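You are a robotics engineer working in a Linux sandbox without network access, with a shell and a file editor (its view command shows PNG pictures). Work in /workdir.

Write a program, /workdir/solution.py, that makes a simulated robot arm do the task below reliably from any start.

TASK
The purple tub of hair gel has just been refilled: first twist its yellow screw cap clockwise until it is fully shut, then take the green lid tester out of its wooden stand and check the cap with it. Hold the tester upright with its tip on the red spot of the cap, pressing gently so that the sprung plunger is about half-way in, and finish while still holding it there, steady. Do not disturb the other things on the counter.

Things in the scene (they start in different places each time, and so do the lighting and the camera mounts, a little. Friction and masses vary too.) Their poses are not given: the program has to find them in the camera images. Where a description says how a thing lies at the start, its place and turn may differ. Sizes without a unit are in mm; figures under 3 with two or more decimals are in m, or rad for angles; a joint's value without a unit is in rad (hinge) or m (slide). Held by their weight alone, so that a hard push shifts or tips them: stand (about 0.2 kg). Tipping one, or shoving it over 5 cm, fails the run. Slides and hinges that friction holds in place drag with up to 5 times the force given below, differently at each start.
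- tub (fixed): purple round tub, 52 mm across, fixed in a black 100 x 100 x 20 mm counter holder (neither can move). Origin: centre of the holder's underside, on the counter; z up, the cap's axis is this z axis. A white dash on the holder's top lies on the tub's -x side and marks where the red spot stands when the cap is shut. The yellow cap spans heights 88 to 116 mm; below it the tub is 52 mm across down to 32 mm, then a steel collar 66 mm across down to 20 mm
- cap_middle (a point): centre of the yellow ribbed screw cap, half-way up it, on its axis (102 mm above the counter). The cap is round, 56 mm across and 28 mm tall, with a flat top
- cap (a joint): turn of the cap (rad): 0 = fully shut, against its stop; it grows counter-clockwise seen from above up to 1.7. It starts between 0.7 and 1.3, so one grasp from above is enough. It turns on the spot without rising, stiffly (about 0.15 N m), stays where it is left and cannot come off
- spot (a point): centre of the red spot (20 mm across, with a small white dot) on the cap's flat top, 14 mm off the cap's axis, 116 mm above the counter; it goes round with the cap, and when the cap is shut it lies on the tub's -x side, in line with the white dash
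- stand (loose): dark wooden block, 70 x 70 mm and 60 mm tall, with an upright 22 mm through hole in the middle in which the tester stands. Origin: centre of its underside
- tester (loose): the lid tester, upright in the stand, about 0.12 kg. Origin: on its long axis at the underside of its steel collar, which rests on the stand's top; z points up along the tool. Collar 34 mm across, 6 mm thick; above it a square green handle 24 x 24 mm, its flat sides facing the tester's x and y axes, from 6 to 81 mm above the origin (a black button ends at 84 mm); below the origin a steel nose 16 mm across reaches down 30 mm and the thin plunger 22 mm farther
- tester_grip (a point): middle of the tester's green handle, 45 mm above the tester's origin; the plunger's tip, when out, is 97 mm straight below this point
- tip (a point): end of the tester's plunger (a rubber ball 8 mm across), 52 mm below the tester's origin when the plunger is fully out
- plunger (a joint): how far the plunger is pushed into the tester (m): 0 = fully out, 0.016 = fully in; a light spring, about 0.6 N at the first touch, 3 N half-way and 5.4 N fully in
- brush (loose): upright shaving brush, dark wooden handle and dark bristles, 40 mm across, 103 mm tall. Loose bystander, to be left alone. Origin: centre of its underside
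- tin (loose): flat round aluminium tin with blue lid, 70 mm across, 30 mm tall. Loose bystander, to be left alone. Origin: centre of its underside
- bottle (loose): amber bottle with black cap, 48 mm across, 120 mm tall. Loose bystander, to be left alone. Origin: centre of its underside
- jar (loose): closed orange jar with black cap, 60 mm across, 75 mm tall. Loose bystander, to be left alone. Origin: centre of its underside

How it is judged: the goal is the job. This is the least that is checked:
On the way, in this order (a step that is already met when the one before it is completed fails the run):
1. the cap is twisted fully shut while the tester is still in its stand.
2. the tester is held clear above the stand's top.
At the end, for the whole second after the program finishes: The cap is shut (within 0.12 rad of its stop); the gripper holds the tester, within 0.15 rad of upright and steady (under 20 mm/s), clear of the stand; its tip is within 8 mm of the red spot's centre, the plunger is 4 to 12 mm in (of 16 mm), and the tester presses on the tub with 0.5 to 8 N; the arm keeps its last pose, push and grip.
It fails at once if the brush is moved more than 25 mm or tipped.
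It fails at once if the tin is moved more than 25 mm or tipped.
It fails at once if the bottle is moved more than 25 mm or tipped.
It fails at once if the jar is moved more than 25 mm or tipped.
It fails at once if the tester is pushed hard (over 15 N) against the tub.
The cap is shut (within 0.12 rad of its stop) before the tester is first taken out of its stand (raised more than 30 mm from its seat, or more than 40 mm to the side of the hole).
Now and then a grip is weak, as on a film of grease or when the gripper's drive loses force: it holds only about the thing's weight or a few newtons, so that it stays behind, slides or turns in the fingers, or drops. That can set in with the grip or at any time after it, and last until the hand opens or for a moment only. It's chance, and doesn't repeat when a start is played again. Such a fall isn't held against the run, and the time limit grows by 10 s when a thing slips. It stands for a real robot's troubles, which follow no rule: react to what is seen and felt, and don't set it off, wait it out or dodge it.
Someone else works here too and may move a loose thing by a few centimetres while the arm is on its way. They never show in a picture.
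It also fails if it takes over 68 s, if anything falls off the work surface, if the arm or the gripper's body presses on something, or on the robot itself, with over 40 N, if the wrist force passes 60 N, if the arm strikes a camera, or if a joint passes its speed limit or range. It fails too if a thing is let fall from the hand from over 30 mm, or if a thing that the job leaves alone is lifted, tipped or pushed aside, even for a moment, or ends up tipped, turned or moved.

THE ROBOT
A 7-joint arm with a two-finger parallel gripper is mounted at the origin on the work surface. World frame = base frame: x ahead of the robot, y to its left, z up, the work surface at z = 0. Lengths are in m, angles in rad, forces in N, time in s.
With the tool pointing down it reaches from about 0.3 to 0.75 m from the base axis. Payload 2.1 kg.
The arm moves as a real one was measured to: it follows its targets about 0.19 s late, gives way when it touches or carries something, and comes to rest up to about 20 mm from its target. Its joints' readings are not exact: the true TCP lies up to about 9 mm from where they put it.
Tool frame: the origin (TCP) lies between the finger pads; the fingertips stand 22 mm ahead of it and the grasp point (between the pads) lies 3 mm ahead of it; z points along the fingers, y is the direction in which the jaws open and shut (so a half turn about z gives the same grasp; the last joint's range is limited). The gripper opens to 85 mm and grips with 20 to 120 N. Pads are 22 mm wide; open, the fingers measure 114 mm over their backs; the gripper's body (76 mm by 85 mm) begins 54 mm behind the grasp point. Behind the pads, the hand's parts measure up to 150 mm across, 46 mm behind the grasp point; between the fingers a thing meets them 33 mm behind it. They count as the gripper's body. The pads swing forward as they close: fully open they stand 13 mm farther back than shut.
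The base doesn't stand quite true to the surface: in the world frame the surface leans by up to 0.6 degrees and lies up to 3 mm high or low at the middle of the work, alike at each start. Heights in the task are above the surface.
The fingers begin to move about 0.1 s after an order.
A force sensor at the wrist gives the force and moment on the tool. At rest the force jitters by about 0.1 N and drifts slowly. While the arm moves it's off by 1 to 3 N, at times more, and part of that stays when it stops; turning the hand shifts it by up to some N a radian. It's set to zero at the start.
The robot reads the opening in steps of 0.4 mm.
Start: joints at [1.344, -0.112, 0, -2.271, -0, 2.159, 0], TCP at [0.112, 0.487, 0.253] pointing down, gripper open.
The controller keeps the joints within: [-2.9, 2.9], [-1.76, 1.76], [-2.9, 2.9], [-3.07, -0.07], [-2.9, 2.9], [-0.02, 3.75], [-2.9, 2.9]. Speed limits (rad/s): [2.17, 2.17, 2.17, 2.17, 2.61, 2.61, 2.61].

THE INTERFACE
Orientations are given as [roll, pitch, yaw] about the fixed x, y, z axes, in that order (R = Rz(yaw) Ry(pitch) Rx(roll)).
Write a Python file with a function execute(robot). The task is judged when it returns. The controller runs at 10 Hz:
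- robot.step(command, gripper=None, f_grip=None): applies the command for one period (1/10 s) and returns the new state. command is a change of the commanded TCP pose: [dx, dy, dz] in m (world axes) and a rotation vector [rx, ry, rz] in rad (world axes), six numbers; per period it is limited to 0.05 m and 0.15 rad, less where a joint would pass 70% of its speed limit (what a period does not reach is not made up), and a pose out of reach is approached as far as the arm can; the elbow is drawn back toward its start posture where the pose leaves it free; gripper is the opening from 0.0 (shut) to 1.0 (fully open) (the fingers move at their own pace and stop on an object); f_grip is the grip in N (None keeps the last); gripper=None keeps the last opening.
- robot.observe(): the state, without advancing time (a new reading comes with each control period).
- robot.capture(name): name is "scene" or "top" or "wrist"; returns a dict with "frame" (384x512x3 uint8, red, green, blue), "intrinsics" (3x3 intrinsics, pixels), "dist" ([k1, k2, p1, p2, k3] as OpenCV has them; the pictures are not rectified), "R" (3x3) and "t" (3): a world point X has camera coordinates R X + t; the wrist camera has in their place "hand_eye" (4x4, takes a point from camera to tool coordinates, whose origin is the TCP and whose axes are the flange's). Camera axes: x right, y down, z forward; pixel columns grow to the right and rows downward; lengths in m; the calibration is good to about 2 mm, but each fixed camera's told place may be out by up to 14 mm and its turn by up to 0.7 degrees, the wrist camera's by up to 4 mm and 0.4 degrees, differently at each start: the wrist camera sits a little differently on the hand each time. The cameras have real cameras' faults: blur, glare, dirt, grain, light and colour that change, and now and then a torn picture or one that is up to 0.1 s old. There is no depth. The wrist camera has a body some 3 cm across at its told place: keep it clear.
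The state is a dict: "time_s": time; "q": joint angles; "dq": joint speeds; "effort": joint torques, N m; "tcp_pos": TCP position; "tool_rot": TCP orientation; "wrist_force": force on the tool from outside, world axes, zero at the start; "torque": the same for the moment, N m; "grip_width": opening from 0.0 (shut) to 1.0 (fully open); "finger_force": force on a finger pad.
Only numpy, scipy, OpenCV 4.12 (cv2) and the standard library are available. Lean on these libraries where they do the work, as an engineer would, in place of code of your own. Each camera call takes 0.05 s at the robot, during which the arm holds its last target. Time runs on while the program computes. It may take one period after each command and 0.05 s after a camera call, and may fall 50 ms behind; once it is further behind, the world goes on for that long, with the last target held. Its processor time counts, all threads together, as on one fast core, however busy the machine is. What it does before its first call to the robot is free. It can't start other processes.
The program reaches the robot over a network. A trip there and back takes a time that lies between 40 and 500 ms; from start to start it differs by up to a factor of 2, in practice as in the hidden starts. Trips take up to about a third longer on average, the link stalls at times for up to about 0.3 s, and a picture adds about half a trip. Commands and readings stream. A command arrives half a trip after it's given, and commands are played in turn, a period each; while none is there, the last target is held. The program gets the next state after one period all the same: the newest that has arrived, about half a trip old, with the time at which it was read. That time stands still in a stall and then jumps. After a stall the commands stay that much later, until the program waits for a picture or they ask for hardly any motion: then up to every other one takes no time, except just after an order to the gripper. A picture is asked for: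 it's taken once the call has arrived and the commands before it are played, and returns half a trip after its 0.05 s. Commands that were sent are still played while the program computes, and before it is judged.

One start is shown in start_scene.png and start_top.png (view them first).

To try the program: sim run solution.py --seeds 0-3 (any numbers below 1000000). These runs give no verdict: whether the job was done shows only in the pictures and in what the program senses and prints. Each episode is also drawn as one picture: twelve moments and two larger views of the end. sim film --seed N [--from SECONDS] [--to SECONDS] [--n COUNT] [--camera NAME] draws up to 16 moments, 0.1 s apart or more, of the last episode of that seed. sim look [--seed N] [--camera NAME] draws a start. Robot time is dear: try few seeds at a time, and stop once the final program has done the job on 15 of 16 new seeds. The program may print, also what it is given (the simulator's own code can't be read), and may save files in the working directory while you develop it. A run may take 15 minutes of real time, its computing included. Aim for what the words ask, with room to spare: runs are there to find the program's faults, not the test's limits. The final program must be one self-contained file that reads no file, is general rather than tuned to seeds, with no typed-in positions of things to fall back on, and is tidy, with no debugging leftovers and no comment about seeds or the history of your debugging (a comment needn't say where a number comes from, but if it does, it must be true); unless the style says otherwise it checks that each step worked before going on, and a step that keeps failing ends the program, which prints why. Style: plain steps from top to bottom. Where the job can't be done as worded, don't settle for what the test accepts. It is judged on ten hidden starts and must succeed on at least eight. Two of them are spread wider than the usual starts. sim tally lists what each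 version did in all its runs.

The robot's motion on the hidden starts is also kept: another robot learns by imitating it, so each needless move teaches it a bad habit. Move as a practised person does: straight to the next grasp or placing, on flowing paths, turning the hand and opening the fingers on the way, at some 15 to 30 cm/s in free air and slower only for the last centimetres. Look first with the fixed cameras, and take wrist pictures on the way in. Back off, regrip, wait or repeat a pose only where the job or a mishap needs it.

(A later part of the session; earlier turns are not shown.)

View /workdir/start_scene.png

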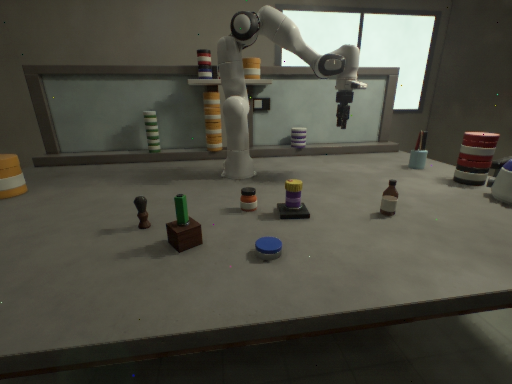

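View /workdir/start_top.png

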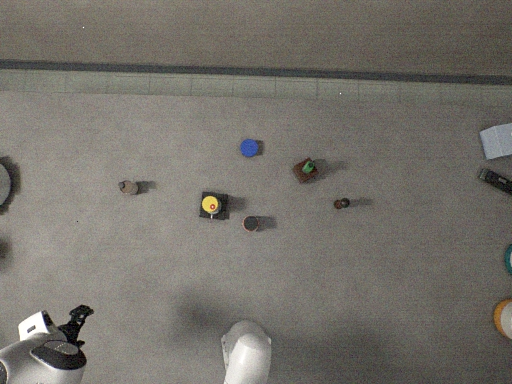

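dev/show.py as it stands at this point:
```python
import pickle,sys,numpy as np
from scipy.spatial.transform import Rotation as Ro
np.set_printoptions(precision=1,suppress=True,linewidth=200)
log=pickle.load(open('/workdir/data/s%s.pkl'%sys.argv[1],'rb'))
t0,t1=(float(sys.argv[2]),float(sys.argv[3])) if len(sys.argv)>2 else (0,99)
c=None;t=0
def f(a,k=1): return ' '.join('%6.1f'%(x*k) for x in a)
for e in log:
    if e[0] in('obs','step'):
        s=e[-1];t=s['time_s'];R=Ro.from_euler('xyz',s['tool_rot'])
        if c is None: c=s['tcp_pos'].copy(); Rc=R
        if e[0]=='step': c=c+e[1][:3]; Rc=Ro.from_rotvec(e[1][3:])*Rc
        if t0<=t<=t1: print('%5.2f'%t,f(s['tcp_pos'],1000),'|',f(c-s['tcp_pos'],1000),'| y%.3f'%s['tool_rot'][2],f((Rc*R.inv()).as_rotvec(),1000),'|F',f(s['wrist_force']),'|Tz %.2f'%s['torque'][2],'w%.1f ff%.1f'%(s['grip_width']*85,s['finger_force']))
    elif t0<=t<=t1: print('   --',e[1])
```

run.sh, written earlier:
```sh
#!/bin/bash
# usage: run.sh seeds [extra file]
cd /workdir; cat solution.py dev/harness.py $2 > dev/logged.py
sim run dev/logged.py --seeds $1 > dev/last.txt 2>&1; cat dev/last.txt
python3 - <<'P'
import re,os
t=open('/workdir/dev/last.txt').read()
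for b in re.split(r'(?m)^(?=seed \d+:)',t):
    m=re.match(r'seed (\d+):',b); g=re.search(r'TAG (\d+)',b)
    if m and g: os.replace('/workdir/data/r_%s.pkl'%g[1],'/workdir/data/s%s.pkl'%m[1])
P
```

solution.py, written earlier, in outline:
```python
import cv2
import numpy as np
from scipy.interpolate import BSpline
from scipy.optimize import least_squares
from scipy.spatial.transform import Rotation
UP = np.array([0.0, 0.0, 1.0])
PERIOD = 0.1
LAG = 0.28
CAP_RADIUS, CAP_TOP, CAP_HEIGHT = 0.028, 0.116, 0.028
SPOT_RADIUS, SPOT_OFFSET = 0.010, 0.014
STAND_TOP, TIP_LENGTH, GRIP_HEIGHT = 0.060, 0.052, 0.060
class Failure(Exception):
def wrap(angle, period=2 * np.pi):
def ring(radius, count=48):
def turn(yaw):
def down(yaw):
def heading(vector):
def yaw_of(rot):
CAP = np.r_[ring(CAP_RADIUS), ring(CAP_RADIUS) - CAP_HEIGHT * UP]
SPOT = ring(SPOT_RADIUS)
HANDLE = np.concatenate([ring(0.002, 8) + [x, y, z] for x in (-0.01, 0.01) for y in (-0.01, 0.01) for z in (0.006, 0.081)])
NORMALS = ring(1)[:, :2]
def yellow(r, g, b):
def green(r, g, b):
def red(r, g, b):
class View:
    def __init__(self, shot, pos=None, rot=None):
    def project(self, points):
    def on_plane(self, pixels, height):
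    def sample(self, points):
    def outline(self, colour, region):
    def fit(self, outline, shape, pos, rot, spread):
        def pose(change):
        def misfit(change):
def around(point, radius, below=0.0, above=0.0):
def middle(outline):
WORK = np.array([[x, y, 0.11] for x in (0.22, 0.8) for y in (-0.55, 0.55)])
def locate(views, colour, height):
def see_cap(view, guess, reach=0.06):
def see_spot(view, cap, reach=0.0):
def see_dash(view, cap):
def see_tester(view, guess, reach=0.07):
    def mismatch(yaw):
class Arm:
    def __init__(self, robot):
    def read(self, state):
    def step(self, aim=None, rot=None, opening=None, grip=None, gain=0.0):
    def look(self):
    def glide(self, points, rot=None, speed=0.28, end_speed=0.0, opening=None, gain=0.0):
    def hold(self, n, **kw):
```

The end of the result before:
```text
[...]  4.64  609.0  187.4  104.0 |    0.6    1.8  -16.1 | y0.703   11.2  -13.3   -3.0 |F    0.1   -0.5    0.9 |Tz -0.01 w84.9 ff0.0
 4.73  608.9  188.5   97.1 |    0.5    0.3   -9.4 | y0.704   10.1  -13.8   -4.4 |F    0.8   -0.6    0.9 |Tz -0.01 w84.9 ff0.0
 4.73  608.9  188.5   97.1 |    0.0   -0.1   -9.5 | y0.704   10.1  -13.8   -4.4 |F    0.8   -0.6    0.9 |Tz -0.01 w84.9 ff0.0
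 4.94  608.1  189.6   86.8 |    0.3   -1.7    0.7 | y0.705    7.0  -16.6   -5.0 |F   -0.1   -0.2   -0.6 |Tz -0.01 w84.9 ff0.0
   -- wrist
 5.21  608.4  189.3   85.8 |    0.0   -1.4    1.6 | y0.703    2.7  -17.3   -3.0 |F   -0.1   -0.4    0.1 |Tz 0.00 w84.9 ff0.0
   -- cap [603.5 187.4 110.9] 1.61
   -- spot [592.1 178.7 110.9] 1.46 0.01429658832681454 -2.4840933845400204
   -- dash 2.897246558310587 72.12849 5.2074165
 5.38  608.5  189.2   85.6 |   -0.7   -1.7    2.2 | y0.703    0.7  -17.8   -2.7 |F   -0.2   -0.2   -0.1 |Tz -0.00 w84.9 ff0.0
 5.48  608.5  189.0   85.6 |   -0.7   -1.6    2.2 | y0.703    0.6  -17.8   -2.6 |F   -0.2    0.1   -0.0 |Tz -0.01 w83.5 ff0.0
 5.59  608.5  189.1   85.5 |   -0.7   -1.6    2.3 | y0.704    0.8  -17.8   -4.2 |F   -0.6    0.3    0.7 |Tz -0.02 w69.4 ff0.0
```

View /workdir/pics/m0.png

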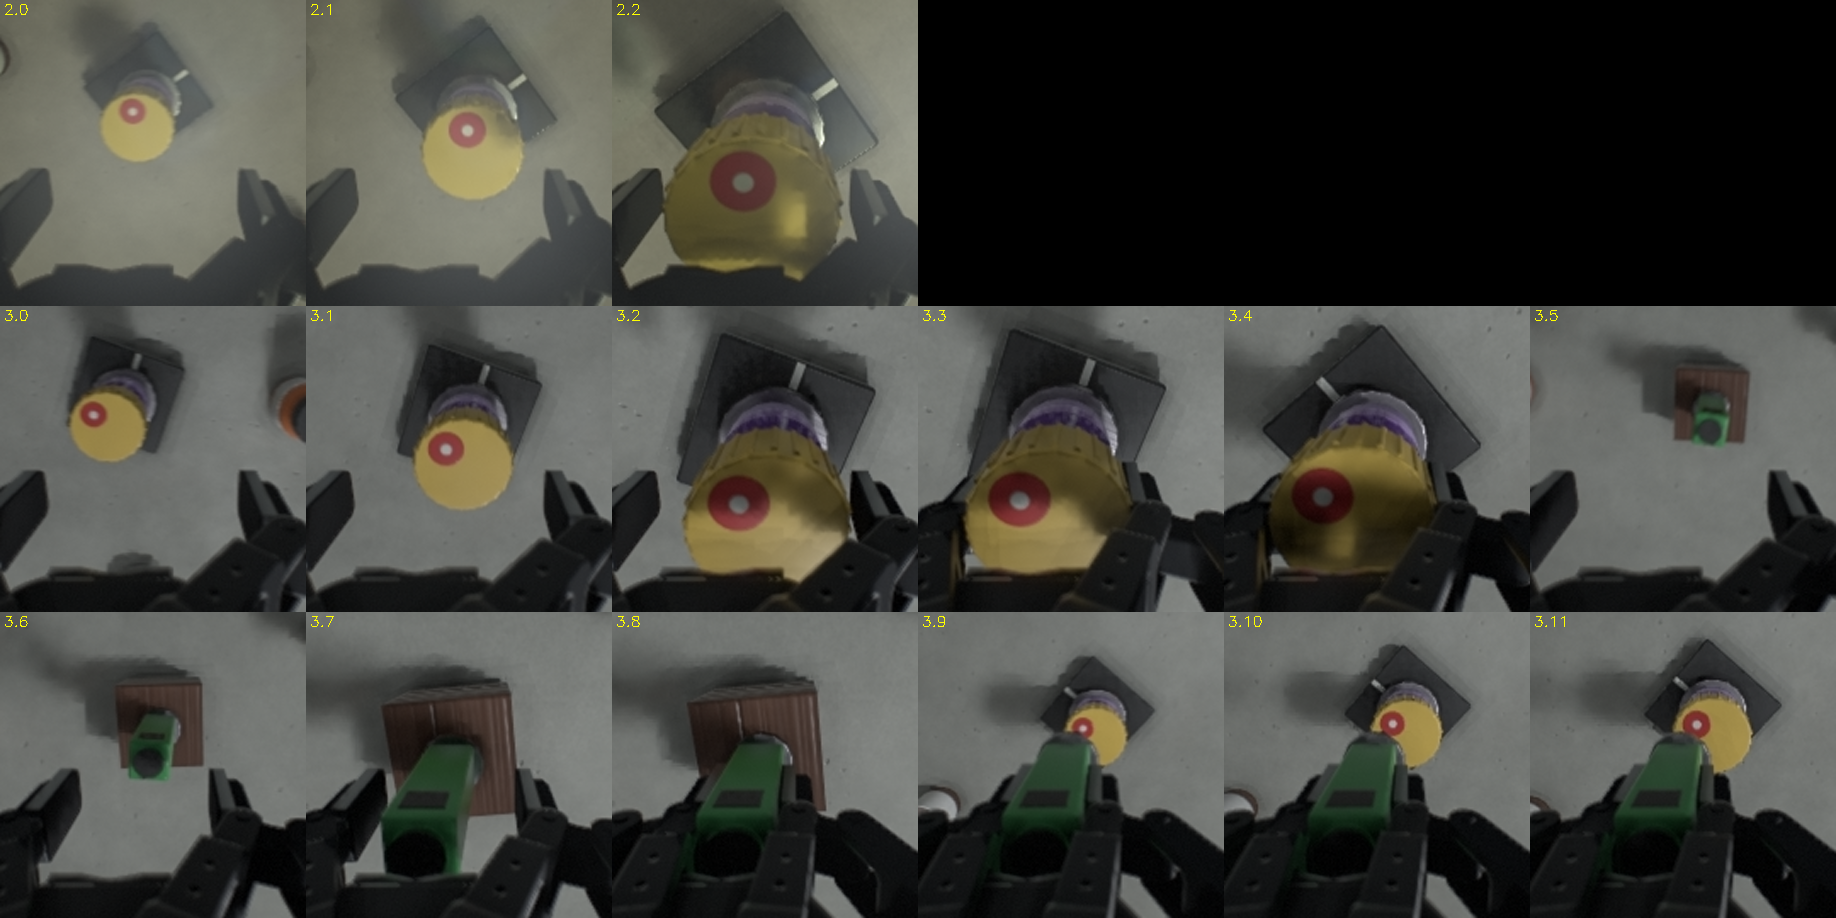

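```bash
cd /workdir; python3 dev/show.py 3 3.2 30
```

```text
 3.28  489.4  -78.7  245.3 |   54.3  -60.5  -17.5 | y0.730  -19.0    1.0  -23.1 |F    1.7   -0.6   -0.4 |Tz -0.00 w84.9 ff0.0
 3.38  504.6 -100.5  242.2 |   48.3  -51.9  -21.4 | y0.716  -19.9    1.1  -13.9 |F   -1.0   -1.6   -0.1 |Tz 0.00 w84.9 ff0.0
 3.48  517.8 -119.5  238.0 |   39.0  -38.7  -27.0 | y0.705  -18.3    0.7   -4.7 |F   -0.1    0.2    1.2 |Tz -0.00 w84.9 ff0.0
   -- wrist
 3.65  537.2 -148.3  224.9 |   19.7   -9.9  -13.9 | y0.691   -9.5   -5.4    9.0 |F    1.4   -1.8    0.6 |Tz -0.01 w84.9 ff0.0
   -- cap [ 566.8 -175.5  112.1] 0.81
   -- spot [ 563.6 -189.2  112.1] 0.35 0.01402451048704016 -1.798087912173332
   -- dash -0.4537856055185261 49.623943 25.686707
 3.76  543.5 -156.6  214.4 |   15.1   -4.6  -14.5 | y0.688   -2.2  -14.1   12.2 |F    0.5   -0.8   -0.5 |Tz -0.01 w84.9 ff0.0
 3.86  546.4 -158.4  207.9 |   13.9   -5.8  -19.0 | y0.687    2.8  -21.2   12.7 |F   -0.1    0.2   -0.7 |Tz -0.00 w84.9 ff0.0
 3.95  548.9 -157.9  203.1 |   13.1   -9.3  -25.3 | y0.689    3.2  -20.4   11.6 |F    0.4    0.1    0.6 |Tz 0.00 w84.9 ff0.0
 4.06  551.1 -158.8  195.8 |   12.6  -11.4  -29.0 | y0.690    2.0  -18.0   10.4 |F    0.4   -1.0    0.9 |Tz 0.00 w84.9 ff0.0
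 4.15  552.7 -161.3  187.8 |   12.8  -11.9  -32.1 | y0.690    1.4  -16.8   10.2 |F    0.7   -0.1   -0.4 |Tz -0.00 w84.9 ff0.0
 4.26  554.1 -165.1  176.4 |   12.7  -10.4  -29.4 | y0.690    1.4  -16.6   10.5 |F    0.7   -0.7    0.0 |Tz -0.00 w84.9 ff0.0
   -- wrist
 4.42  555.7 -170.3  158.1 |   11.1   -5.2  -11.0 | y0.689    2.3  -18.5   10.7 |F    0.3    0.4   -0.3 |Tz -0.00 w84.9 ff0.0
   -- cap [ 558.8 -162.8  109.1] 0.69
   -- spot [ 555.9 -176.8  109.1] 0.2 0.014242642550075752 -1.7783416538514354
   -- dash -2.7227136331111543 48.79062 1.9116449
 4.52  556.1 -172.8  148.7 |    9.6   -1.0   -8.4 | y0.689    3.5  -22.4   11.2 |F   -0.3    0.4   -1.5 |Tz 0.00 w84.9 ff0.0
 4.62  556.5 -174.2  144.1 |   10.2    1.6  -10.5 | y0.689    4.9  -25.6   11.5 |F   -0.1   -0.5   -0.6 |Tz -0.01 w84.9 ff0.0
 4.72  557.5 -173.4  141.7 |   10.1    2.4  -14.7 | y0.690    4.7  -24.4    9.8 |F    0.0    0.2   -0.2 |Tz 0.00 w84.9 ff0.0
 4.83  559.2 -171.5  138.3 |    9.1    2.1  -17.9 | y0.694    3.2  -21.9    6.4 |F   -0.1    0.4   -0.3 |Tz -0.00 w84.9 ff0.0
 4.92  560.6 -169.9  133.4 |    7.9    1.8  -19.8 | y0.697    2.3  -20.5    3.2 |F    0.4   -0.0   -0.9 |Tz 0.00 w84.9 ff0.0
 5.02  561.7 -168.7  127.7 |    6.4    2.0  -21.2 | y0.699    2.1  -20.3    0.6 |F    0.6   -0.1   -0.4 |Tz -0.00 w84.9 ff0.0
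 5.12  562.7 -167.5  120.6 |    4.7    2.2  -21.1 | y0.702    2.1  -20.6   -2.0 |F    0.7   -0.8   -0.1 |Tz -0.00 w84.9 ff0.0
 5.22  563.5 -166.6  113.2 |    3.4    1.8  -16.9 | y0.704    2.1  -21.0   -4.3 |F   -0.1   -1.2   -0.0 |Tz -0.01 w84.9 ff0.0
 5.32  564.2 -165.6  106.0 |    2.2    0.8   -9.8 | y0.706    2.0  -21.4   -6.3 |F    0.6   -0.9   -0.0 |Tz -0.00 w84.9 ff0.0
 5.41  564.5 -164.9  100.2 |    1.1    0.3   -4.2 | y0.708    1.1  -22.1   -7.5 |F    0.1   -0.0   -0.0 |Tz 0.00 w84.9 ff0.0
 5.52  564.6 -164.3   96.1 |   -0.0   -0.0   -0.2 | y0.708   -1.3  -22.7   -7.8 |F   -0.2    0.0   -0.8 |Tz -0.00 w84.9 ff0.0
   -- wrist
 5.68  564.7 -164.0   94.6 |   -0.2   -0.4    1.3 | y0.706   -6.7  -21.0   -6.2 |F   -0.1   -0.1    0.1 |Tz -0.01 w84.9 ff0.0
   -- cap [ 558.5 -159.4  117. ] 1.96
   -- spot [ 556.5 -171.5  117. ] 0.65 0.012254942440887033 -1.7363610139656596
   -- dash -2.7576202181510405 51.94704 5.2688885
 5.85  564.7 -164.3   94.2 |   -1.3    0.2    1.9 | y0.705   -9.7  -19.9   -4.5 |F    0.0   -0.1   -0.2 |Tz -0.00 w84.9 ff0.0
 5.94  564.7 -164.3   94.1 |   -1.3    0.2    1.9 | y0.704  -10.0  -19.7   -4.3 |F    0.2   -0.1   -0.3 |Tz -0.00 w82.7 ff0.0
 6.05  563.6 -162.2   94.2 |   -0.2   -1.9    1.9 | y0.706  -14.5  -23.0   -5.9 |F  -10.4    5.3   11.3 |Tz 0.08 w68.3 ff5.6
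 6.15  560.0 -156.5   96.2 |    3.4   -7.5   -0.1 | y0.712  -21.5  -25.9  -12.3 |F   -2.6   -4.5   -3.8 |Tz 0.08 w54.9 ff53.6
 6.25  560.1 -156.8   96.1 |    3.3   -7.3   -0.0 | y0.712  -20.7  -22.1  -12.3 |F   -3.7    2.9    7.0 |Tz -0.02 w54.9 ff58.6
 6.35  560.1 -156.8   96.1 |    3.3   -7.3   -0.1 | y0.712  -22.6  -21.7  -12.2 |F   -3.0    3.2    4.9 |Tz -0.04 w54.9 ff59.1
 6.45  560.0 -156.7   96.1 |    3.4   -7.3   -0.0 | y0.712  -23.1  -21.8  -12.1 |F   -2.1    2.6    4.8 |Tz -0.05 w54.9 ff59.3
 6.54  560.0 -156.7   96.1 |    3.4   -7.3   -0.0 | y0.712  -23.1  -22.0  -12.2 |F   -1.7    2.5    4.6 |Tz -0.04 w54.9 ff59.4
   -- wrist
 6.72  560.0 -156.7   96.1 |    3.4   -7.3   -0.0 | y0.712  -23.1  -22.2  -12.2 |F   -1.8    2.6    4.5 |Tz -0.04 w54.9 ff59.4
   -- angle 0.9443719792597189
 6.82  560.0 -156.7   96.1 |    3.4   -7.3   -0.0 | y0.712  -24.1  -21.3  -82.5 |F   -1.7    2.6    4.6 |Tz -0.04 w54.9 ff59.5
 6.90  560.0 -156.7   96.1 |    3.4   -7.3   -0.0 | y0.710  -25.1  -20.4 -150.4 |F   -1.5    2.6    4.0 |Tz 0.31 w54.9 ff59.6
 7.01  560.2 -156.8   96.1 |    3.3   -7.2   -0.1 | y0.680  -25.1  -19.5 -191.5 |F   -0.4    1.6    2.5 |Tz 0.44 w54.9 ff59.3
 7.11  560.4 -157.0   96.2 |    3.1   -7.1   -0.1 | y0.627  -24.6  -18.6 -208.6 |F    0.8    1.1   -0.6 |Tz 0.44 w54.9 ff58.7
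 7.20  560.5 -157.2   96.2 |    2.9   -6.8   -0.1 | y0.569  -24.2  -17.7 -221.0 |F    0.2   -0.1   -0.8 |Tz 0.45 w54.9 ff58.1
 7.31  560.7 -157.5   96.2 |    2.7   -6.6   -0.1 | y0.497  -23.7  -16.9 -218.6 |F    0.6   -1.0   -1.0 |Tz 0.46 w54.9 ff57.4
 7.40  560.9 -157.8   96.2 |    2.5   -6.3   -0.1 | y0.434  -23.3  -16.1 -226.0 |F    0.9   -0.7   -1.3 |Tz 0.46 w54.9 ff56.7
 7.51  561.0 -158.1   96.1 |    2.4   -6.0   -0.1 | y0.363  -22.8  -15.4 -226.1 |F    2.5   -1.1   -1.2 |Tz 0.42 w54.9 ff55.8
 7.61  561.1 -158.3   96.1 |    2.3   -5.7   -0.1 | y0.315  -22.6  -14.7 -248.1 |F    1.7   -0.9   -0.7 |Tz 0.46 w54.9 ff55.2
 7.71  561.2 -158.6   96.1 |    2.2   -5.4   -0.1 | y0.254  -22.2  -14.1 -257.9 |F    2.4   -1.5   -1.2 |Tz 0.46 w54.9 ff54.5
 7.82  561.3 -159.0   96.1 |    2.2   -5.1   -0.0 | y0.183  -21.7  -13.6 -256.5 |F    2.4   -2.4   -0.8 |Tz 0.46 w54.9 ff53.6
 7.91  561.3 -159.3   96.1 |    2.1   -4.8   -0.0 | y0.120  -21.4  -13.1 -264.2 |F    2.2   -1.8   -1.0 |Tz 0.47 w54.9 ff52.9
 8.01  561.4 -159.6   96.1 |    2.0   -4.4   -0.0 | y0.050  -21.9  -12.5 -224.2 |F    2.7   -2.1   -1.5 |Tz 0.47 w54.9 ff52.4
 8.10  561.4 -160.0   96.1 |    2.0   -4.1   -0.0 | y-0.015  -22.9  -11.7 -189.5 |F    2.6   -2.0   -1.6 |Tz 0.47 w54.9 ff52.2
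 8.20  561.5 -160.3   95.9 |    1.9   -3.7    0.2 | y-0.077  -23.0  -11.2 -157.2 |F   -1.1   -1.6    0.9 |Tz 0.47 w54.9 ff54.3
 8.31  561.5 -160.5   95.9 |    1.9   -3.5    0.1 | y-0.124  -22.8  -11.3 -140.4 |F    0.4   -1.9    0.3 |Tz 0.48 w54.9 ff53.6
 8.40  561.6 -160.7   95.8 |    1.9   -3.3    0.3 | y-0.156  -22.4  -11.0 -137.9 |F   -1.4   -2.7    0.7 |Tz 0.48 w54.9 ff53.7
 8.50  561.5 -160.9   95.8 |    1.9   -3.2    0.3 | y-0.189  -22.3  -11.0 -135.4 |F   -0.4   -2.4    0.4 |Tz 0.49 w54.9 ff53.3
 8.60  561.5 -161.2   95.8 |    1.9   -2.9    0.2 | y-0.220  -22.1  -10.8 -133.9 |F   -0.9   -0.6   -0.5 |Tz 0.45 w54.9 ff52.8
 8.71  561.5 -161.3   95.8 |    1.9   -2.8    0.2 | y-0.254  -22.1  -10.8 -130.0 |F   -0.7   -1.9   -1.2 |Tz 0.48 w54.9 ff52.4
 8.81  561.4 -161.5   95.8 |    2.0   -2.6    0.2 | y-0.285  -21.9  -11.1  -99.4 |F   -1.1   -2.1   -1.2 |Tz 0.48 w54.9 ff52.0
 8.90  561.4 -161.6   95.8 |    2.0   -2.4    0.2 | y-0.313  -21.7  -11.3  -71.5 |F   -0.8   -2.1   -2.2 |Tz 0.49 w54.9 ff51.8
 9.01  561.4 -161.7   95.8 |    2.0   -2.3    0.2 | y-0.338  -21.7  -11.5  -45.9 |F   -1.1   -1.9   -1.8 |Tz 0.47 w54.9 ff51.7
   -- wrist
 9.22  561.4 -161.8   95.7 |    2.0   -2.3    0.4 | y-0.344  -24.3  -10.8  -40.4 |F   -2.9   -1.1    2.7 |Tz 0.89 w54.9 ff52.6
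   -- cap [ 557.5 -163.6  115.8] 4.61
   -- spot [ 545.9 -167.2  115.8] 0.75 0.012132015718289745 -2.837231536585719
   -- dash -2.7925268031909276 66.74753 13.197189
 9.32  561.4 -161.8   95.7 |    2.1   -2.3    0.4 | y-0.343  -25.0  -10.6  -40.9 |F   -3.1   -1.0    3.0 |Tz 0.83 w54.9 ff52.8
 9.43  561.1 -162.3   95.5 |    2.3   -1.8    0.6 | y-0.346  -23.2  -11.7  -38.4 |F   -1.9   -0.4   -0.4 |Tz 0.04 w58.5 ff0.0
 9.53  561.0 -163.6   95.3 |    2.4   -0.4    0.7 | y-0.362  -14.0  -13.8  -22.6 |F   -0.1   -0.9    0.3 |Tz -0.02 w72.3 ff0.0
 9.62  561.4 -163.2   95.3 |    2.0   -0.9    0.8 | y-0.368  -10.6  -14.0  -16.5 |F   -0.2   -0.3    0.1 |Tz -0.00 w84.5 ff0.0
 9.72  561.7 -162.6   95.1 |    1.7   -1.4    3.8 | y-0.370   -9.8  -14.1  -14.5 |F   -0.1   -0.4   -0.1 |Tz 0.00 w84.9 ff0.0
 9.82  561.7 -162.5   95.0 |    1.7   -1.3   11.7 | y-0.371   -9.6  -14.3  -13.8 |F   -0.1   -0.4   -0.2 |Tz -0.01 w84.9 ff0.0
 9.92  561.5 -162.8   94.8 |    1.8    0.1   24.3 | y-0.371   -9.1  -14.8  -13.4 |F   -0.0   -0.4   -0.1 |Tz -0.01 w84.9 ff0.0
10.02  561.7 -163.4   95.6 |    1.4    3.5   40.5 | y-0.371   -7.4  -14.0  -13.2 |F   -0.5   -0.0   -1.5 |Tz -0.00 w84.9 ff0.0
10.12  564.2 -163.9  101.3 |   -1.5   10.4   55.9 | y-0.371   -2.8   -5.3  -13.2 |F   -1.1    0.3   -1.7 |Tz -0.01 w84.9 ff0.0
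10.22  567.1 -162.9  112.6 |   -5.1   21.7   68.2 | y-0.371    0.7    3.7  -13.2 |F    0.3   -1.3   -0.9 |Tz -0.00 w84.9 ff0.0
10.32  568.6 -159.0  129.9 |   -7.8   35.3   71.9 | y-0.372    0.0    5.8  -12.9 |F   -0.9   -2.8   -1.3 |Tz -0.00 w84.9 ff0.0
10.43  569.4 -151.3  151.8 |  -10.0   49.2   66.9 | y-0.372   -2.7    6.7  -11.9 |F   -2.0   -2.5   -2.0 |Tz -0.01 w84.9 ff0.0
10.53  569.5 -138.6  175.9 |  -11.6   60.7   55.7 | y-0.374   -5.9    8.3  -10.6 |F   -1.1   -1.5    0.1 |Tz -0.01 w84.9 ff0.0
10.62  569.0 -119.9  198.7 |  -12.8   67.7   42.3 | y-0.374   -8.3   10.5  -10.0 |F   -0.9   -2.6   -2.4 |Tz -0.01 w84.9 ff0.0
10.72  568.8  -98.3  216.6 |  -14.3   72.7   31.0 | y-0.374   -9.8   12.4  -10.3 |F    0.9   -0.6   -0.9 |Tz -0.01 w84.9 ff0.0
10.82  568.7  -69.3  232.4 |  -15.9   70.8   19.4 | y-0.373  -11.0   13.8  -11.4 |F   -1.1    1.2    0.6 |Tz -0.00 w84.9 ff0.0
10.92  568.1  -43.6  241.2 |  -17.0   72.4   13.2 | y-0.372  -11.8   14.1  -12.3 |F   -0.2   -1.9    0.9 |Tz -0.00 w84.9 ff0.0
11.03  566.4  -13.1  247.1 |  -17.1   69.2    9.1 | y-0.371  -12.6   13.4  -13.1 |F   -1.1   -0.3    1.1 |Tz -0.00 w84.9 ff0.0
11.08  565.2    3.3  248.9 |  -17.6   80.3    8.2 | y-0.371  -13.1   12.7  -13.4 |F   -0.5    0.9   -1.7 |Tz -0.00 w84.9 ff0.0
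11.22  561.9   42.7  251.4 |  -16.0   68.3    5.5 | y-0.371  -14.0   11.0  -13.8 |F   -0.3    0.6    1.5 |Tz -0.01 w84.9 ff0.0
11.32  558.9   70.4  251.9 |  -14.8   67.9    3.1 | y-0.370  -14.6   10.5  -14.0 |F   -1.1   -0.0   -0.5 |Tz 0.00 w84.9 ff0.0
11.43  554.8   97.9  252.0 |  -12.4   66.4   -1.6 | y-0.370  -14.8    9.9  -14.1 |F    0.6   -0.5   -0.1 |Tz -0.01 w84.9 ff0.0
11.53  549.4  124.7  252.0 |   -8.2   59.7   -9.6 | y-0.370  -14.3    9.5  -14.2 |F   -0.9    0.4    0.3 |Tz -0.00 w84.9 ff0.0
11.62  543.4  148.2  251.3 |   -3.1   48.4  -20.6 | y-0.370  -12.7    8.1  -14.4 |F    0.6    0.4   -0.4 |Tz -0.00 w84.9 ff0.0
11.72  536.2  172.6  247.7 |    3.9   27.0  -28.7 | y-0.369   -8.9    2.4  -15.3 |F    0.1    1.7   -0.0 |Tz -0.00 w84.9 ff0.0
   -- wrist
11.89  530.2  195.8  233.9 |    9.9    3.7  -14.8 | y-0.368   -2.8   -8.6  -16.8 |F    1.0    1.0    0.5 |Tz 0.00 w84.9 ff0.0
   -- tester [537. 211.  56.] 1.049 1.11
11.99  530.7  200.1  223.5 |    9.8    2.2  -17.4 | y-0.367   -1.8  -13.4  -38.5 |F    0.1    1.3   -1.7 |Tz -0.00 w84.9 ff0.0
12.09  531.7  200.1  216.3 |    9.2    4.8  -23.1 | y-0.370   -2.0  -17.8  -83.0 |F    0.2   -0.4   -0.6 |Tz 0.01 w81.7 ff0.0
12.18  533.5  200.6  211.1 |    7.8    6.9  -30.7 | y-0.384   -3.3  -16.9 -115.9 |F   -0.8   -1.1    0.6 |Tz 0.01 w69.4 ff0.0
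12.29  536.0  202.4  202.6 |    5.5    7.3  -32.7 | y-0.421   -4.4  -14.7 -100.8 |F   -0.9   -0.2    1.7 |Tz 0.00 w60.0 ff0.0
   -- wrist
12.44  538.4  206.6  185.3 |    3.1    3.1  -15.3 | y-0.476   -4.0  -14.9  -45.1 |F    0.5   -0.7   -0.9 |Tz -0.01 w60.0 ff0.0
   -- tester [540.8 203.7  48.7] 1.073 0.78
12.54  538.7  209.2  174.1 |    3.3   -0.3  -11.2 | y-0.495   -2.9  -18.7  -25.6 |F    0.4   -0.4   -0.6 |Tz -0.01 w60.0 ff0.0
12.64  538.6  210.3  167.7 |    3.5   -2.1  -11.9 | y-0.502   -2.4  -22.2  -16.5 |F    0.2   -0.6   -0.5 |Tz -0.01 w60.0 ff0.0
12.74  539.5  210.1  164.5 |    2.8   -2.7  -15.5 | y-0.504   -2.7  -21.5  -10.8 |F    0.2    0.0   -0.2 |Tz -0.00 w60.0 ff0.0
12.83  540.4  209.2  161.2 |    1.9   -2.6  -18.9 | y-0.506   -3.0  -19.6   -5.1 |F   -0.3   -0.8   -0.1 |Tz -0.00 w60.0 ff0.0
12.94  540.8  208.1  155.6 |    1.3   -2.1  -20.0 | y-0.508   -2.8  -18.2    0.4 |F    0.9    0.2    0.3 |Tz -0.00 w60.0 ff0.0
13.04  540.8  207.2  149.0 |    1.2   -2.0  -20.5 | y-0.508   -2.3  -17.8    4.7 |F    0.2   -0.7    0.3 |Tz -0.00 w60.0 ff0.0
13.12  540.7  206.7  143.0 |    1.3   -2.2  -21.8 | y-0.509   -1.8  -17.9    7.9 |F   -0.5   -0.9    0.4 |Tz -0.01 w60.0 ff0.0
13.24  540.5  206.2  134.5 |    1.6   -2.3  -20.3 | y-0.508   -1.2  -18.0    9.9 |F   -0.9   -0.8   -0.3 |Tz -0.01 w60.0 ff0.0
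13.34  540.4  205.7  127.4 |    1.7   -2.2  -16.3 | y-0.508   -0.7  -18.0   10.6 |F   -0.5   -0.6    1.4 |Tz -0.00 w60.0 ff0.0
13.44  540.3  205.2  120.5 |    1.6   -1.7   -9.5 | y-0.508   -0.4  -17.9   10.7 |F    0.2   -0.3   -0.4 |Tz 0.00 w60.0 ff0.0
13.54  540.2  204.7  114.7 |    1.7   -1.3   -3.9 | y-0.509    0.2  -18.8   11.2 |F   -1.0   -0.9   -1.9 |Tz -0.01 w60.0 ff0.0
13.64  540.2  204.4  111.2 |    1.8   -1.1   -0.5 | y-0.509    1.0  -19.9   11.6 |F    0.3   -0.6   -0.5 |Tz 0.00 w60.0 ff0.0
   -- wrist
13.82  540.3  204.2  110.2 |    1.6   -0.9    0.5 | y-0.509    2.4  -19.5   11.6 |F   -0.0   -0.6   -0.1 |Tz -0.00 w60.0 ff0.0
   -- tester [540.5 200.7  54.9] 1.119 2.19
13.91  540.4  204.2  110.2 |    1.7   -1.0    0.6 | y-0.509    2.9  -19.1   11.4 |F   -0.0   -0.3   -0.1 |Tz -0.00 w60.0 ff0.0
14.01  540.4  204.2  110.2 |    1.7   -1.0    0.6 | y-0.509    3.1  -18.9   11.2 |F   -0.2   -0.3   -0.2 |Tz -0.01 w56.4 ff0.0
14.11  540.5  204.0  110.2 |    1.6   -0.9    0.6 | y-0.509    3.5  -18.7   11.4 |F   -0.3   -0.1   -0.4 |Tz -0.00 w41.9 ff0.0
14.20  540.6  203.8  110.2 |    1.5   -0.6    0.6 | y-0.509    4.2  -18.5   11.5 |F   -0.6   -0.5   -0.4 |Tz 0.01 w28.2 ff0.0
14.31  541.0  203.8  110.3 |    1.1   -0.7    0.5 | y-0.509    4.3  -16.8   11.5 |F   -0.5   -0.2   -0.1 |Tz -0.01 w23.5 ff49.1
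14.40  541.0  203.9  110.3 |    1.1   -0.7    0.5 | y-0.509    4.9  -16.6   11.2 |F   -0.4   -0.6    1.3 |Tz 0.01 w23.5 ff49.1
14.50  541.0  203.9  110.3 |    1.1   -0.7    0.5 | y-0.508    5.6  -16.4   10.9 |F   -0.7   -0.5    2.8 |Tz 0.00 w23.5 ff49.1
14.60  541.0  203.9  110.3 |    1.1   -0.7    0.5 | y-0.508    6.2  -16.2   10.6 |F   -1.1   -0.6    3.3 |Tz 0.01 w23.5 ff49.2
   -- wrist
14.78  541.0  203.9  110.3 |    1.1   -0.8    0.5 | y-0.508    7.2  -15.7   10.1 |F   -0.9   -0.4    3.3 |Tz 0.00 w23.5 ff49.2
   -- tester [542.  195.5  51.8] 0.464 4.22
   -- tip [ 0.00111218 -0.00129902  0.11357622]
14.88  540.9  204.0  110.3 |    1.2   -0.8    3.2 | y-0.507    7.7  -15.5    9.9 |F   -1.2   -0.4    3.3 |Tz 0.01 w23.5 ff49.2
14.93  540.9  204.0  110.3 |    1.2   -0.8   10.3 | y-0.507    7.8  -15.5    9.8 |F   -1.0   -0.5    3.3 |Tz 0.01 w23.5 ff49.2
14.93  540.9  204.0  110.3 |    1.2   -0.8   22.1 | y-0.507    7.8  -15.5    9.8 |F   -1.0   -0.5    3.3 |Tz 0.01 w23.5 ff49.2
15.18  541.1  203.9  110.6 |    1.0   -0.7   38.1 | y-0.507    8.4  -14.7    9.7 |F   -0.0   -0.3   -1.3 |Tz -0.01 w23.5 ff49.0
15.28  541.3  203.6  110.8 |    0.8   -0.4   58.7 | y-0.508    8.7  -14.2   10.2 |F   -0.3   -0.4   -1.6 |Tz -0.00 w23.5 ff49.0
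15.37  541.9  203.5  112.1 |    0.2   -0.3   78.7 | y-0.508    8.2  -11.9   10.6 |F    0.4   -0.0   -2.2 |Tz -0.01 w23.5 ff49.0
15.46  543.4  203.8  117.2 |   -1.3   -2.7   97.5 | y-0.508    6.4   -5.2   10.7 |F   -0.9   -0.6   -3.0 |Tz -0.01 w23.5 ff49.0
15.57  544.3  203.9  131.3 |   -2.1  -11.4  109.8 | y-0.508    7.7   -2.1   10.5 |F   -0.9   -0.6   -4.0 |Tz -0.00 w23.5 ff49.0
15.68  545.5  203.8  151.0 |   -3.1  -27.6  113.0 | y-0.508   10.1   -0.2   10.5 |F    1.4    0.5   -2.6 |Tz -0.00 w23.5 ff49.0
15.78  547.0  203.4  175.5 |   -4.4  -49.4  105.7 | y-0.508   12.1    4.2   11.1 |F    0.8   -0.0   -2.9 |Tz -0.00 w23.5 ff49.0
15.88  547.7  200.4  202.1 |   -4.9  -72.0   90.7 | y-0.508   15.4    7.0   10.6 |F    0.6   -0.1   -2.2 |Tz -0.00 w23.5 ff49.0
15.97  548.0  193.4  226.7 |   -4.9  -92.2   73.4 | y-0.507   18.4    9.0    9.5 |F    1.0   -1.2   -2.4 |Tz 0.01 w23.5 ff49.0
16.07  548.3  177.9  253.3 |   -4.9 -104.6   51.0 | y-0.505   20.7   11.5    8.0 |F   -3.2    1.3   -3.0 |Tz 0.00 w23.5 ff49.0
16.18  548.8  156.1  272.8 |   -5.2 -110.9   33.4 | y-0.505   21.7   13.6    7.7 |F    0.3   -0.7   -2.1 |Tz -0.01 w23.5 ff49.0
16.27  550.2  128.9  286.7 |   -6.2 -111.9   19.6 | y-0.506   22.5   14.0    8.6 |F    0.9   -0.4   -0.3 |Tz -0.00 w23.5 ff49.0
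16.38  552.3   99.5  295.8 |   -8.0 -110.6    9.6 | y-0.507   23.0   13.6   10.0 |F   -0.8   -1.5    0.1 |Tz -0.00 w23.5 ff49.0
16.48  554.3   69.9  300.6 |   -9.8 -109.2    3.2 | y-0.508   23.5   12.7   11.2 |F   -0.3   -0.9   -1.9 |Tz 0.00 w23.5 ff49.0
16.57  555.4   40.8  302.0 |  -10.6 -108.2   -0.5 | y-0.509   23.8   11.2   11.8 |F    0.4   -0.5    0.2 |Tz -0.00 w23.5 ff49.0
16.68  555.3   12.1  301.2 |  -10.3 -107.5   -3.2 | y-0.509   24.3    8.0   12.0 |F    0.2   -0.9   -0.2 |Tz 0.00 w23.5 ff49.0
16.77  554.2  -16.3  299.9 |   -8.9 -105.9   -6.8 | y-0.509   24.7    3.8   12.0 |F    1.3   -0.5   -2.6 |Tz 0.00 w23.5 ff49.0
16.88  552.0  -44.7  299.0 |   -6.4  -99.3  -12.5 | y-0.509   24.7    0.7   11.8 |F    0.8    2.0   -4.0 |Tz -0.00 w23.5 ff49.0
16.97  549.1  -70.3  298.6 |   -3.4  -89.3  -20.2 | y-0.509   23.7   -1.2   11.7 |F    0.4    0.3    0.3 |Tz -0.01 w23.5 ff49.0
17.07  544.4  -99.7  296.7 |    1.4  -68.3  -27.6 | y-0.509   20.7   -5.6   11.6 |F   -0.1    0.9   -0.5 |Tz -0.00 w23.5 ff49.0
17.18  539.2 -124.5  292.2 |    6.6  -45.1  -30.5 | y-0.510   16.5  -12.8   12.0 |F    0.4    0.1   -2.7 |Tz -0.00 w23.5 ff49.0
   -- wrist
17.48  536.3 -169.2  268.1 |    9.5   -0.5   -6.4 | y-0.512   11.5  -18.6   14.0 |F    0.0   -1.6   -2.3 |Tz 0.00 w23.5 ff49.0
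   -- spot [ 546.5 -176.8  109.1] 0.15 0.018677554090283058 -2.291950418125689
17.57  537.6 -172.0  260.4 |    8.8    0.8   -5.0 | y-0.512   12.2  -22.4   14.0 |F   -0.6   -0.5   -2.1 |Tz -0.00 w23.5 ff49.0
17.68  538.5 -171.7  256.3 |    9.8   -0.5   -7.1 | y-0.511   12.6  -25.5   13.1 |F    0.2   -1.0   -1.6 |Tz -0.00 w23.5 ff49.0
17.77  539.8 -171.2  254.2 |   10.3   -2.1  -10.8 | y-0.510   13.0  -24.5   12.1 |F    0.5    0.2   -1.3 |Tz 0.00 w23.5 ff49.0
17.88  541.5 -171.3  251.5 |   10.1   -3.3  -13.7 | y-0.509   13.4  -22.2   11.7 |F   -0.7    0.2   -1.2 |Tz 0.00 w23.5 ff49.0
17.98  543.3 -172.1  247.1 |    9.5   -3.5  -13.3 | y-0.509   13.6  -20.9   11.5 |F    0.2   -0.1   -1.3 |Tz -0.00 w23.5 ff49.0
   -- wrist
18.13  545.8 -174.3  237.7 |    7.0   -1.3   -4.0 | y-0.509   13.8  -21.7   11.5 |F    0.2   -1.2   -1.1 |Tz -0.01 w23.5 ff49.0
18.23  546.6 -175.6  232.6 |    6.6   -0.1    0.0 | y-0.509   13.9  -23.8   11.8 |F    0.7   -0.6   -1.8 |Tz -0.00 w23.5 ff49.0
18.33  546.8 -176.2  229.9 |    6.5    0.4    1.4 | y-0.510   13.8  -25.7   12.0 |F   -0.0    0.2   -1.3 |Tz -0.00 w23.5 ff49.0
18.42  547.0 -176.1  229.3 |    6.4    0.4    1.0 | y-0.510   13.6  -25.8   11.9 |F   -0.3   -0.4   -1.5 |Tz -0.00 w23.5 ff49.0
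18.54  547.4 -175.7  229.2 |    6.0   -0.0    0.0 | y-0.509   12.9  -24.5   11.2 |F    0.1   -0.3   -1.4 |Tz -0.00 w23.5 ff49.0
18.63  547.7 -175.6  229.0 |    5.6   -0.2   -1.0 | y-0.509   12.3  -23.7   10.9 |F    0.0   -0.4   -1.5 |Tz -0.00 w23.5 ff49.0
18.73  547.9 -175.6  228.5 |    5.2   -0.4   -2.0 | y-0.508   11.7  -23.2   10.8 |F    0.2   -0.1   -1.6 |Tz 0.00 w23.5 ff49.0
18.83  548.2 -175.7  227.6 |    4.7   -0.4   -2.8 | y-0.509   11.2  -23.0   10.9 |F    0.1   -0.5   -1.4 |Tz 0.00 w23.5 ff49.0
18.93  548.5 -175.8  226.6 |    4.2   -0.3   -3.5 | y-0.509   10.8  -22.9   11.1 |F    0.1   -0.3   -1.2 |Tz -0.00 w23.5 ff49.0
19.03  548.9 -176.1  225.0 |    3.5   -0.1   -3.8 | y-0.509   10.3  -22.8   11.3 |F   -0.2   -0.3   -1.3 |Tz -0.00 w23.5 ff49.0
19.13  549.3 -176.3  223.5 |    2.8    0.1   -4.1 | y-0.509   10.0  -22.9   11.5 |F    0.0   -0.3   -1.8 |Tz -0.00 w23.5 ff49.0
19.23  549.6 -176.5  222.0 |    2.0    0.3   -4.4 | y-0.509    9.7  -23.0   11.7 |F   -0.4   -0.8   -1.5 |Tz -0.01 w23.5 ff49.0
19.33  549.9 -176.7  220.1 |    1.2    0.6   -4.3 | y-0.509    9.2  -22.9   11.8 |F   -0.3   -0.5   -0.7 |Tz -0.00 w23.5 ff49.0
19.44  549.8 -176.7  218.8 |    0.7    0.7   -3.3 | y-0.510    8.7  -22.4   12.0 |F   -0.5   -0.5   -0.1 |Tz -0.00 w23.5 ff49.0
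19.53  549.7 -176.7  218.0 |    0.8    0.7   -2.5 | y-0.510    8.3  -21.4   12.2 |F    0.2   -0.5    0.1 |Tz 0.00 w23.5 ff49.0
19.63  549.6 -176.7  217.4 |    0.9    0.7   -1.8 | y-0.510    7.9  -20.6   12.4 |F    0.0   -0.5    0.2 |Tz 0.00 w23.5 ff49.1
19.73  549.6 -176.8  217.2 |    0.9    0.8   -1.6 | y-0.510    7.3  -20.2   12.6 |F   -0.2   -0.5    0.4 |Tz -0.00 w23.5 ff49.1
19.82  549.6 -176.8  217.1 |    0.9    0.8   -1.6 | y-0.510    6.8  -20.0   12.7 |F   -0.1   -0.7    0.3 |Tz 0.00 w23.5 ff49.1
19.93  549.6 -176.9  217.1 |    0.9    0.9   -1.5 | y-0.511    6.1  -19.9   12.9 |F   -0.4   -0.5    0.5 |Tz -0.01 w23.5 ff49.2
20.03  549.6 -176.9  217.1 |    0.9    0.9   -1.5 | y-0.511    5.5  -19.7   13.1 |F   -0.3   -0.6    0.4 |Tz 0.01 w23.5 ff49.2
20.13  549.6 -176.9  217.0 |    0.9    0.9   -1.5 | y-0.511    5.0  -19.6   13.3 |F   -0.3   -0.6    0.3 |Tz -0.00 w23.5 ff49.2
20.23  549.6 -177.0  217.0 |    1.0    1.0   -1.4 | y-0.511    4.4  -19.4   13.5 |F   -0.3   -0.6    0.4 |Tz 0.01 w23.5 ff49.2
20.33  549.5 -177.0  217.0 |    1.0    1.0   -1.4 | y-0.511    3.9  -19.3   13.6 |F   -0.4   -0.7    0.4 |Tz -0.00 w23.5 ff49.3
   -- wrist
20.50  549.5 -177.1  216.9 |    1.0    1.1   -1.4 | y-0.511    3.1  -19.1   13.9 |F   -0.5   -0.8    0.4 |Tz 0.01 w23.5 ff49.3
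```

```bash
cd /workdir; cat > dev/delay.py <<'EOF'
def _execute(robot):
    arm = Arm(robot)
    views = [View(robot.capture(name)) for name in ("top", "scene")]
    cap = locate(views, yellow, 0.104); cap[2]=CAP_TOP
    arm.glide([cap + 0.11 * UP], down(0.7)); arm.hold(8); arm.look()
    c=arm.aim
    for k in range(1,49):
        arm.step(c+[0,0.06*np.sin(k*2*np.pi/16),0])
        if k%3==0: arm.look()
    arm.hold(8); arm.look()
EOF
dev/run.sh 100-101 dev/delay.py; cat > dev/delay_an.py <<'EOF'
import sys,pickle,numpy as np
sys.path.insert(0,'/workdir')
import solution as S
S.print=lambda *a:None
from scipy.spatial.transform import Rotation as Ro
from scipy.interpolate import CubicSpline
for seed in (100,101):
    log=pickle.load(open(f'data/s{seed}.pkl','rb'))
    st={e[-1]['time_s']:e[-1] for e in log if e[0] in('obs','step')}
    T=sorted(st); P=CubicSpline(T,[st[t]['tcp_pos'] for t in T]); Rv=CubicSpline(T,[(Ro.from_euler('xyz',st[t]['tool_rot'])*S.down(0.7).inv()).as_rotvec() for t in T])
    ref=None
    for i,e in enumerate(log):
        if e[0]=='cap' and e[1]=='wrist':
            t=log[i+1][1]['time_s']; tp=log[i-1][-1]['time_s']
            def spot(d):
                v=S.View(e[2],P(t-d),Ro.from_rotvec(Rv(t-d))*S.down(0.7)); g=P(t)*[1,1,0]+[0,0,0.116] if ref is None else ref
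                return S.see_spot(v,g,0.04)
            if ref is None: ref=spot(0); continue
            ds=np.arange(0,0.2,0.01); er=[np.linalg.norm(spot(d)-ref) for d in ds]
            print(seed,'gap %.3f v %.3f best delay %.2f err %.1f'%(t-tp,P(t-0.07,1)[1],ds[np.argmin(er)],min(er)*1000))
EOF
python3 dev/delay_an.py
```

```text
seed 100: ran (14.1 s)
  peaks (forces smoothed over 0.04 s; joint_speed as a share of its limit): {'wrist_N': 1.92, 'joint_speed': 0.19}
  printed:
    TAG 66648
seed 101: ran (14.26 s, 0.36 s of it while the program computed)
  peaks (forces smoothed over 0.04 s; joint_speed as a share of its limit): {'wrist_N': 1.99, 'joint_speed': 0.27}
  printed:
    TAG 50470
seed 100 drawn, picture: /workdir/pics/film_25_100.png
seed 101 drawn, picture: /workdir/pics/film_25_101.png
2 run
100 gap 0.175 v 0.179 best delay 0.09 err 0.4
100 gap 0.217 v -0.013 best delay 0.12 err 0.8
100 gap 0.233 v -0.201 best delay 0.13 err 0.9
100 gap 0.200 v -0.118 best delay 0.08 err 1.6
100 gap 0.233 v 0.088 best delay 0.13 err 1.2
100 gap 0.217 v 0.206 best delay 0.10 err 0.7
100 gap 0.200 v 0.049 best delay 0.09 err 0.3
100 gap 0.200 v -0.127 best delay 0.09 err 0.6
100 gap 0.258 v -0.176 best delay 0.12 err 1.5
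100 gap 0.217 v 0.023 best delay 0.11 err 1.5
100 gap 0.175 v 0.183 best delay 0.08 err 1.2
100 gap 0.225 v 0.117 best delay 0.10 err 0.5
100 gap 0.217 v -0.071 best delay 0.12 err 0.2
100 gap 0.208 v -0.215 best delay 0.10 err 0.7
100 gap 0.225 v -0.034 best delay 0.08 err 1.1
100 gap 0.208 v 0.141 best delay 0.11 err 2.0
100 gap 0.208 v -0.001 best delay 0.19 err 0.5
101 gap 0.133 v 0.181 best delay 0.07 err 0.8
101 gap 0.142 v -0.027 best delay 0.12 err 0.7
101 gap 0.133 v -0.177 best delay 0.08 err 0.5
101 gap 0.142 v -0.107 best delay 0.07 err 0.7
101 gap 0.142 v 0.085 best delay 0.08 err 1.2
101 gap 0.142 v 0.197 best delay 0.08 err 0.7
101 gap 0.133 v 0.041 best delay 0.05 err 0.1
101 gap 0.133 v -0.140 best delay 0.08 err 0.7
101 gap 0.117 v -0.160 best delay 0.06 err 0.8
101 gap 0.467 v 0.035 best delay 0.05 err 1.2
101 gap 0.142 v 0.200 best delay 0.08 err 0.9
101 gap 0.117 v 0.111 best delay 0.05 err 0.3
101 gap 0.133 v -0.077 best delay 0.10 err 0.5
101 gap 0.133 v -0.191 best delay 0.08 err 0.7
101 gap 0.133 v -0.042 best delay 0.05 err 0.6
101 gap 0.133 v 0.126 best delay 0.07 err 1.2
101 gap 0.142 v -0.002 best delay 0.09 err 0.7
```

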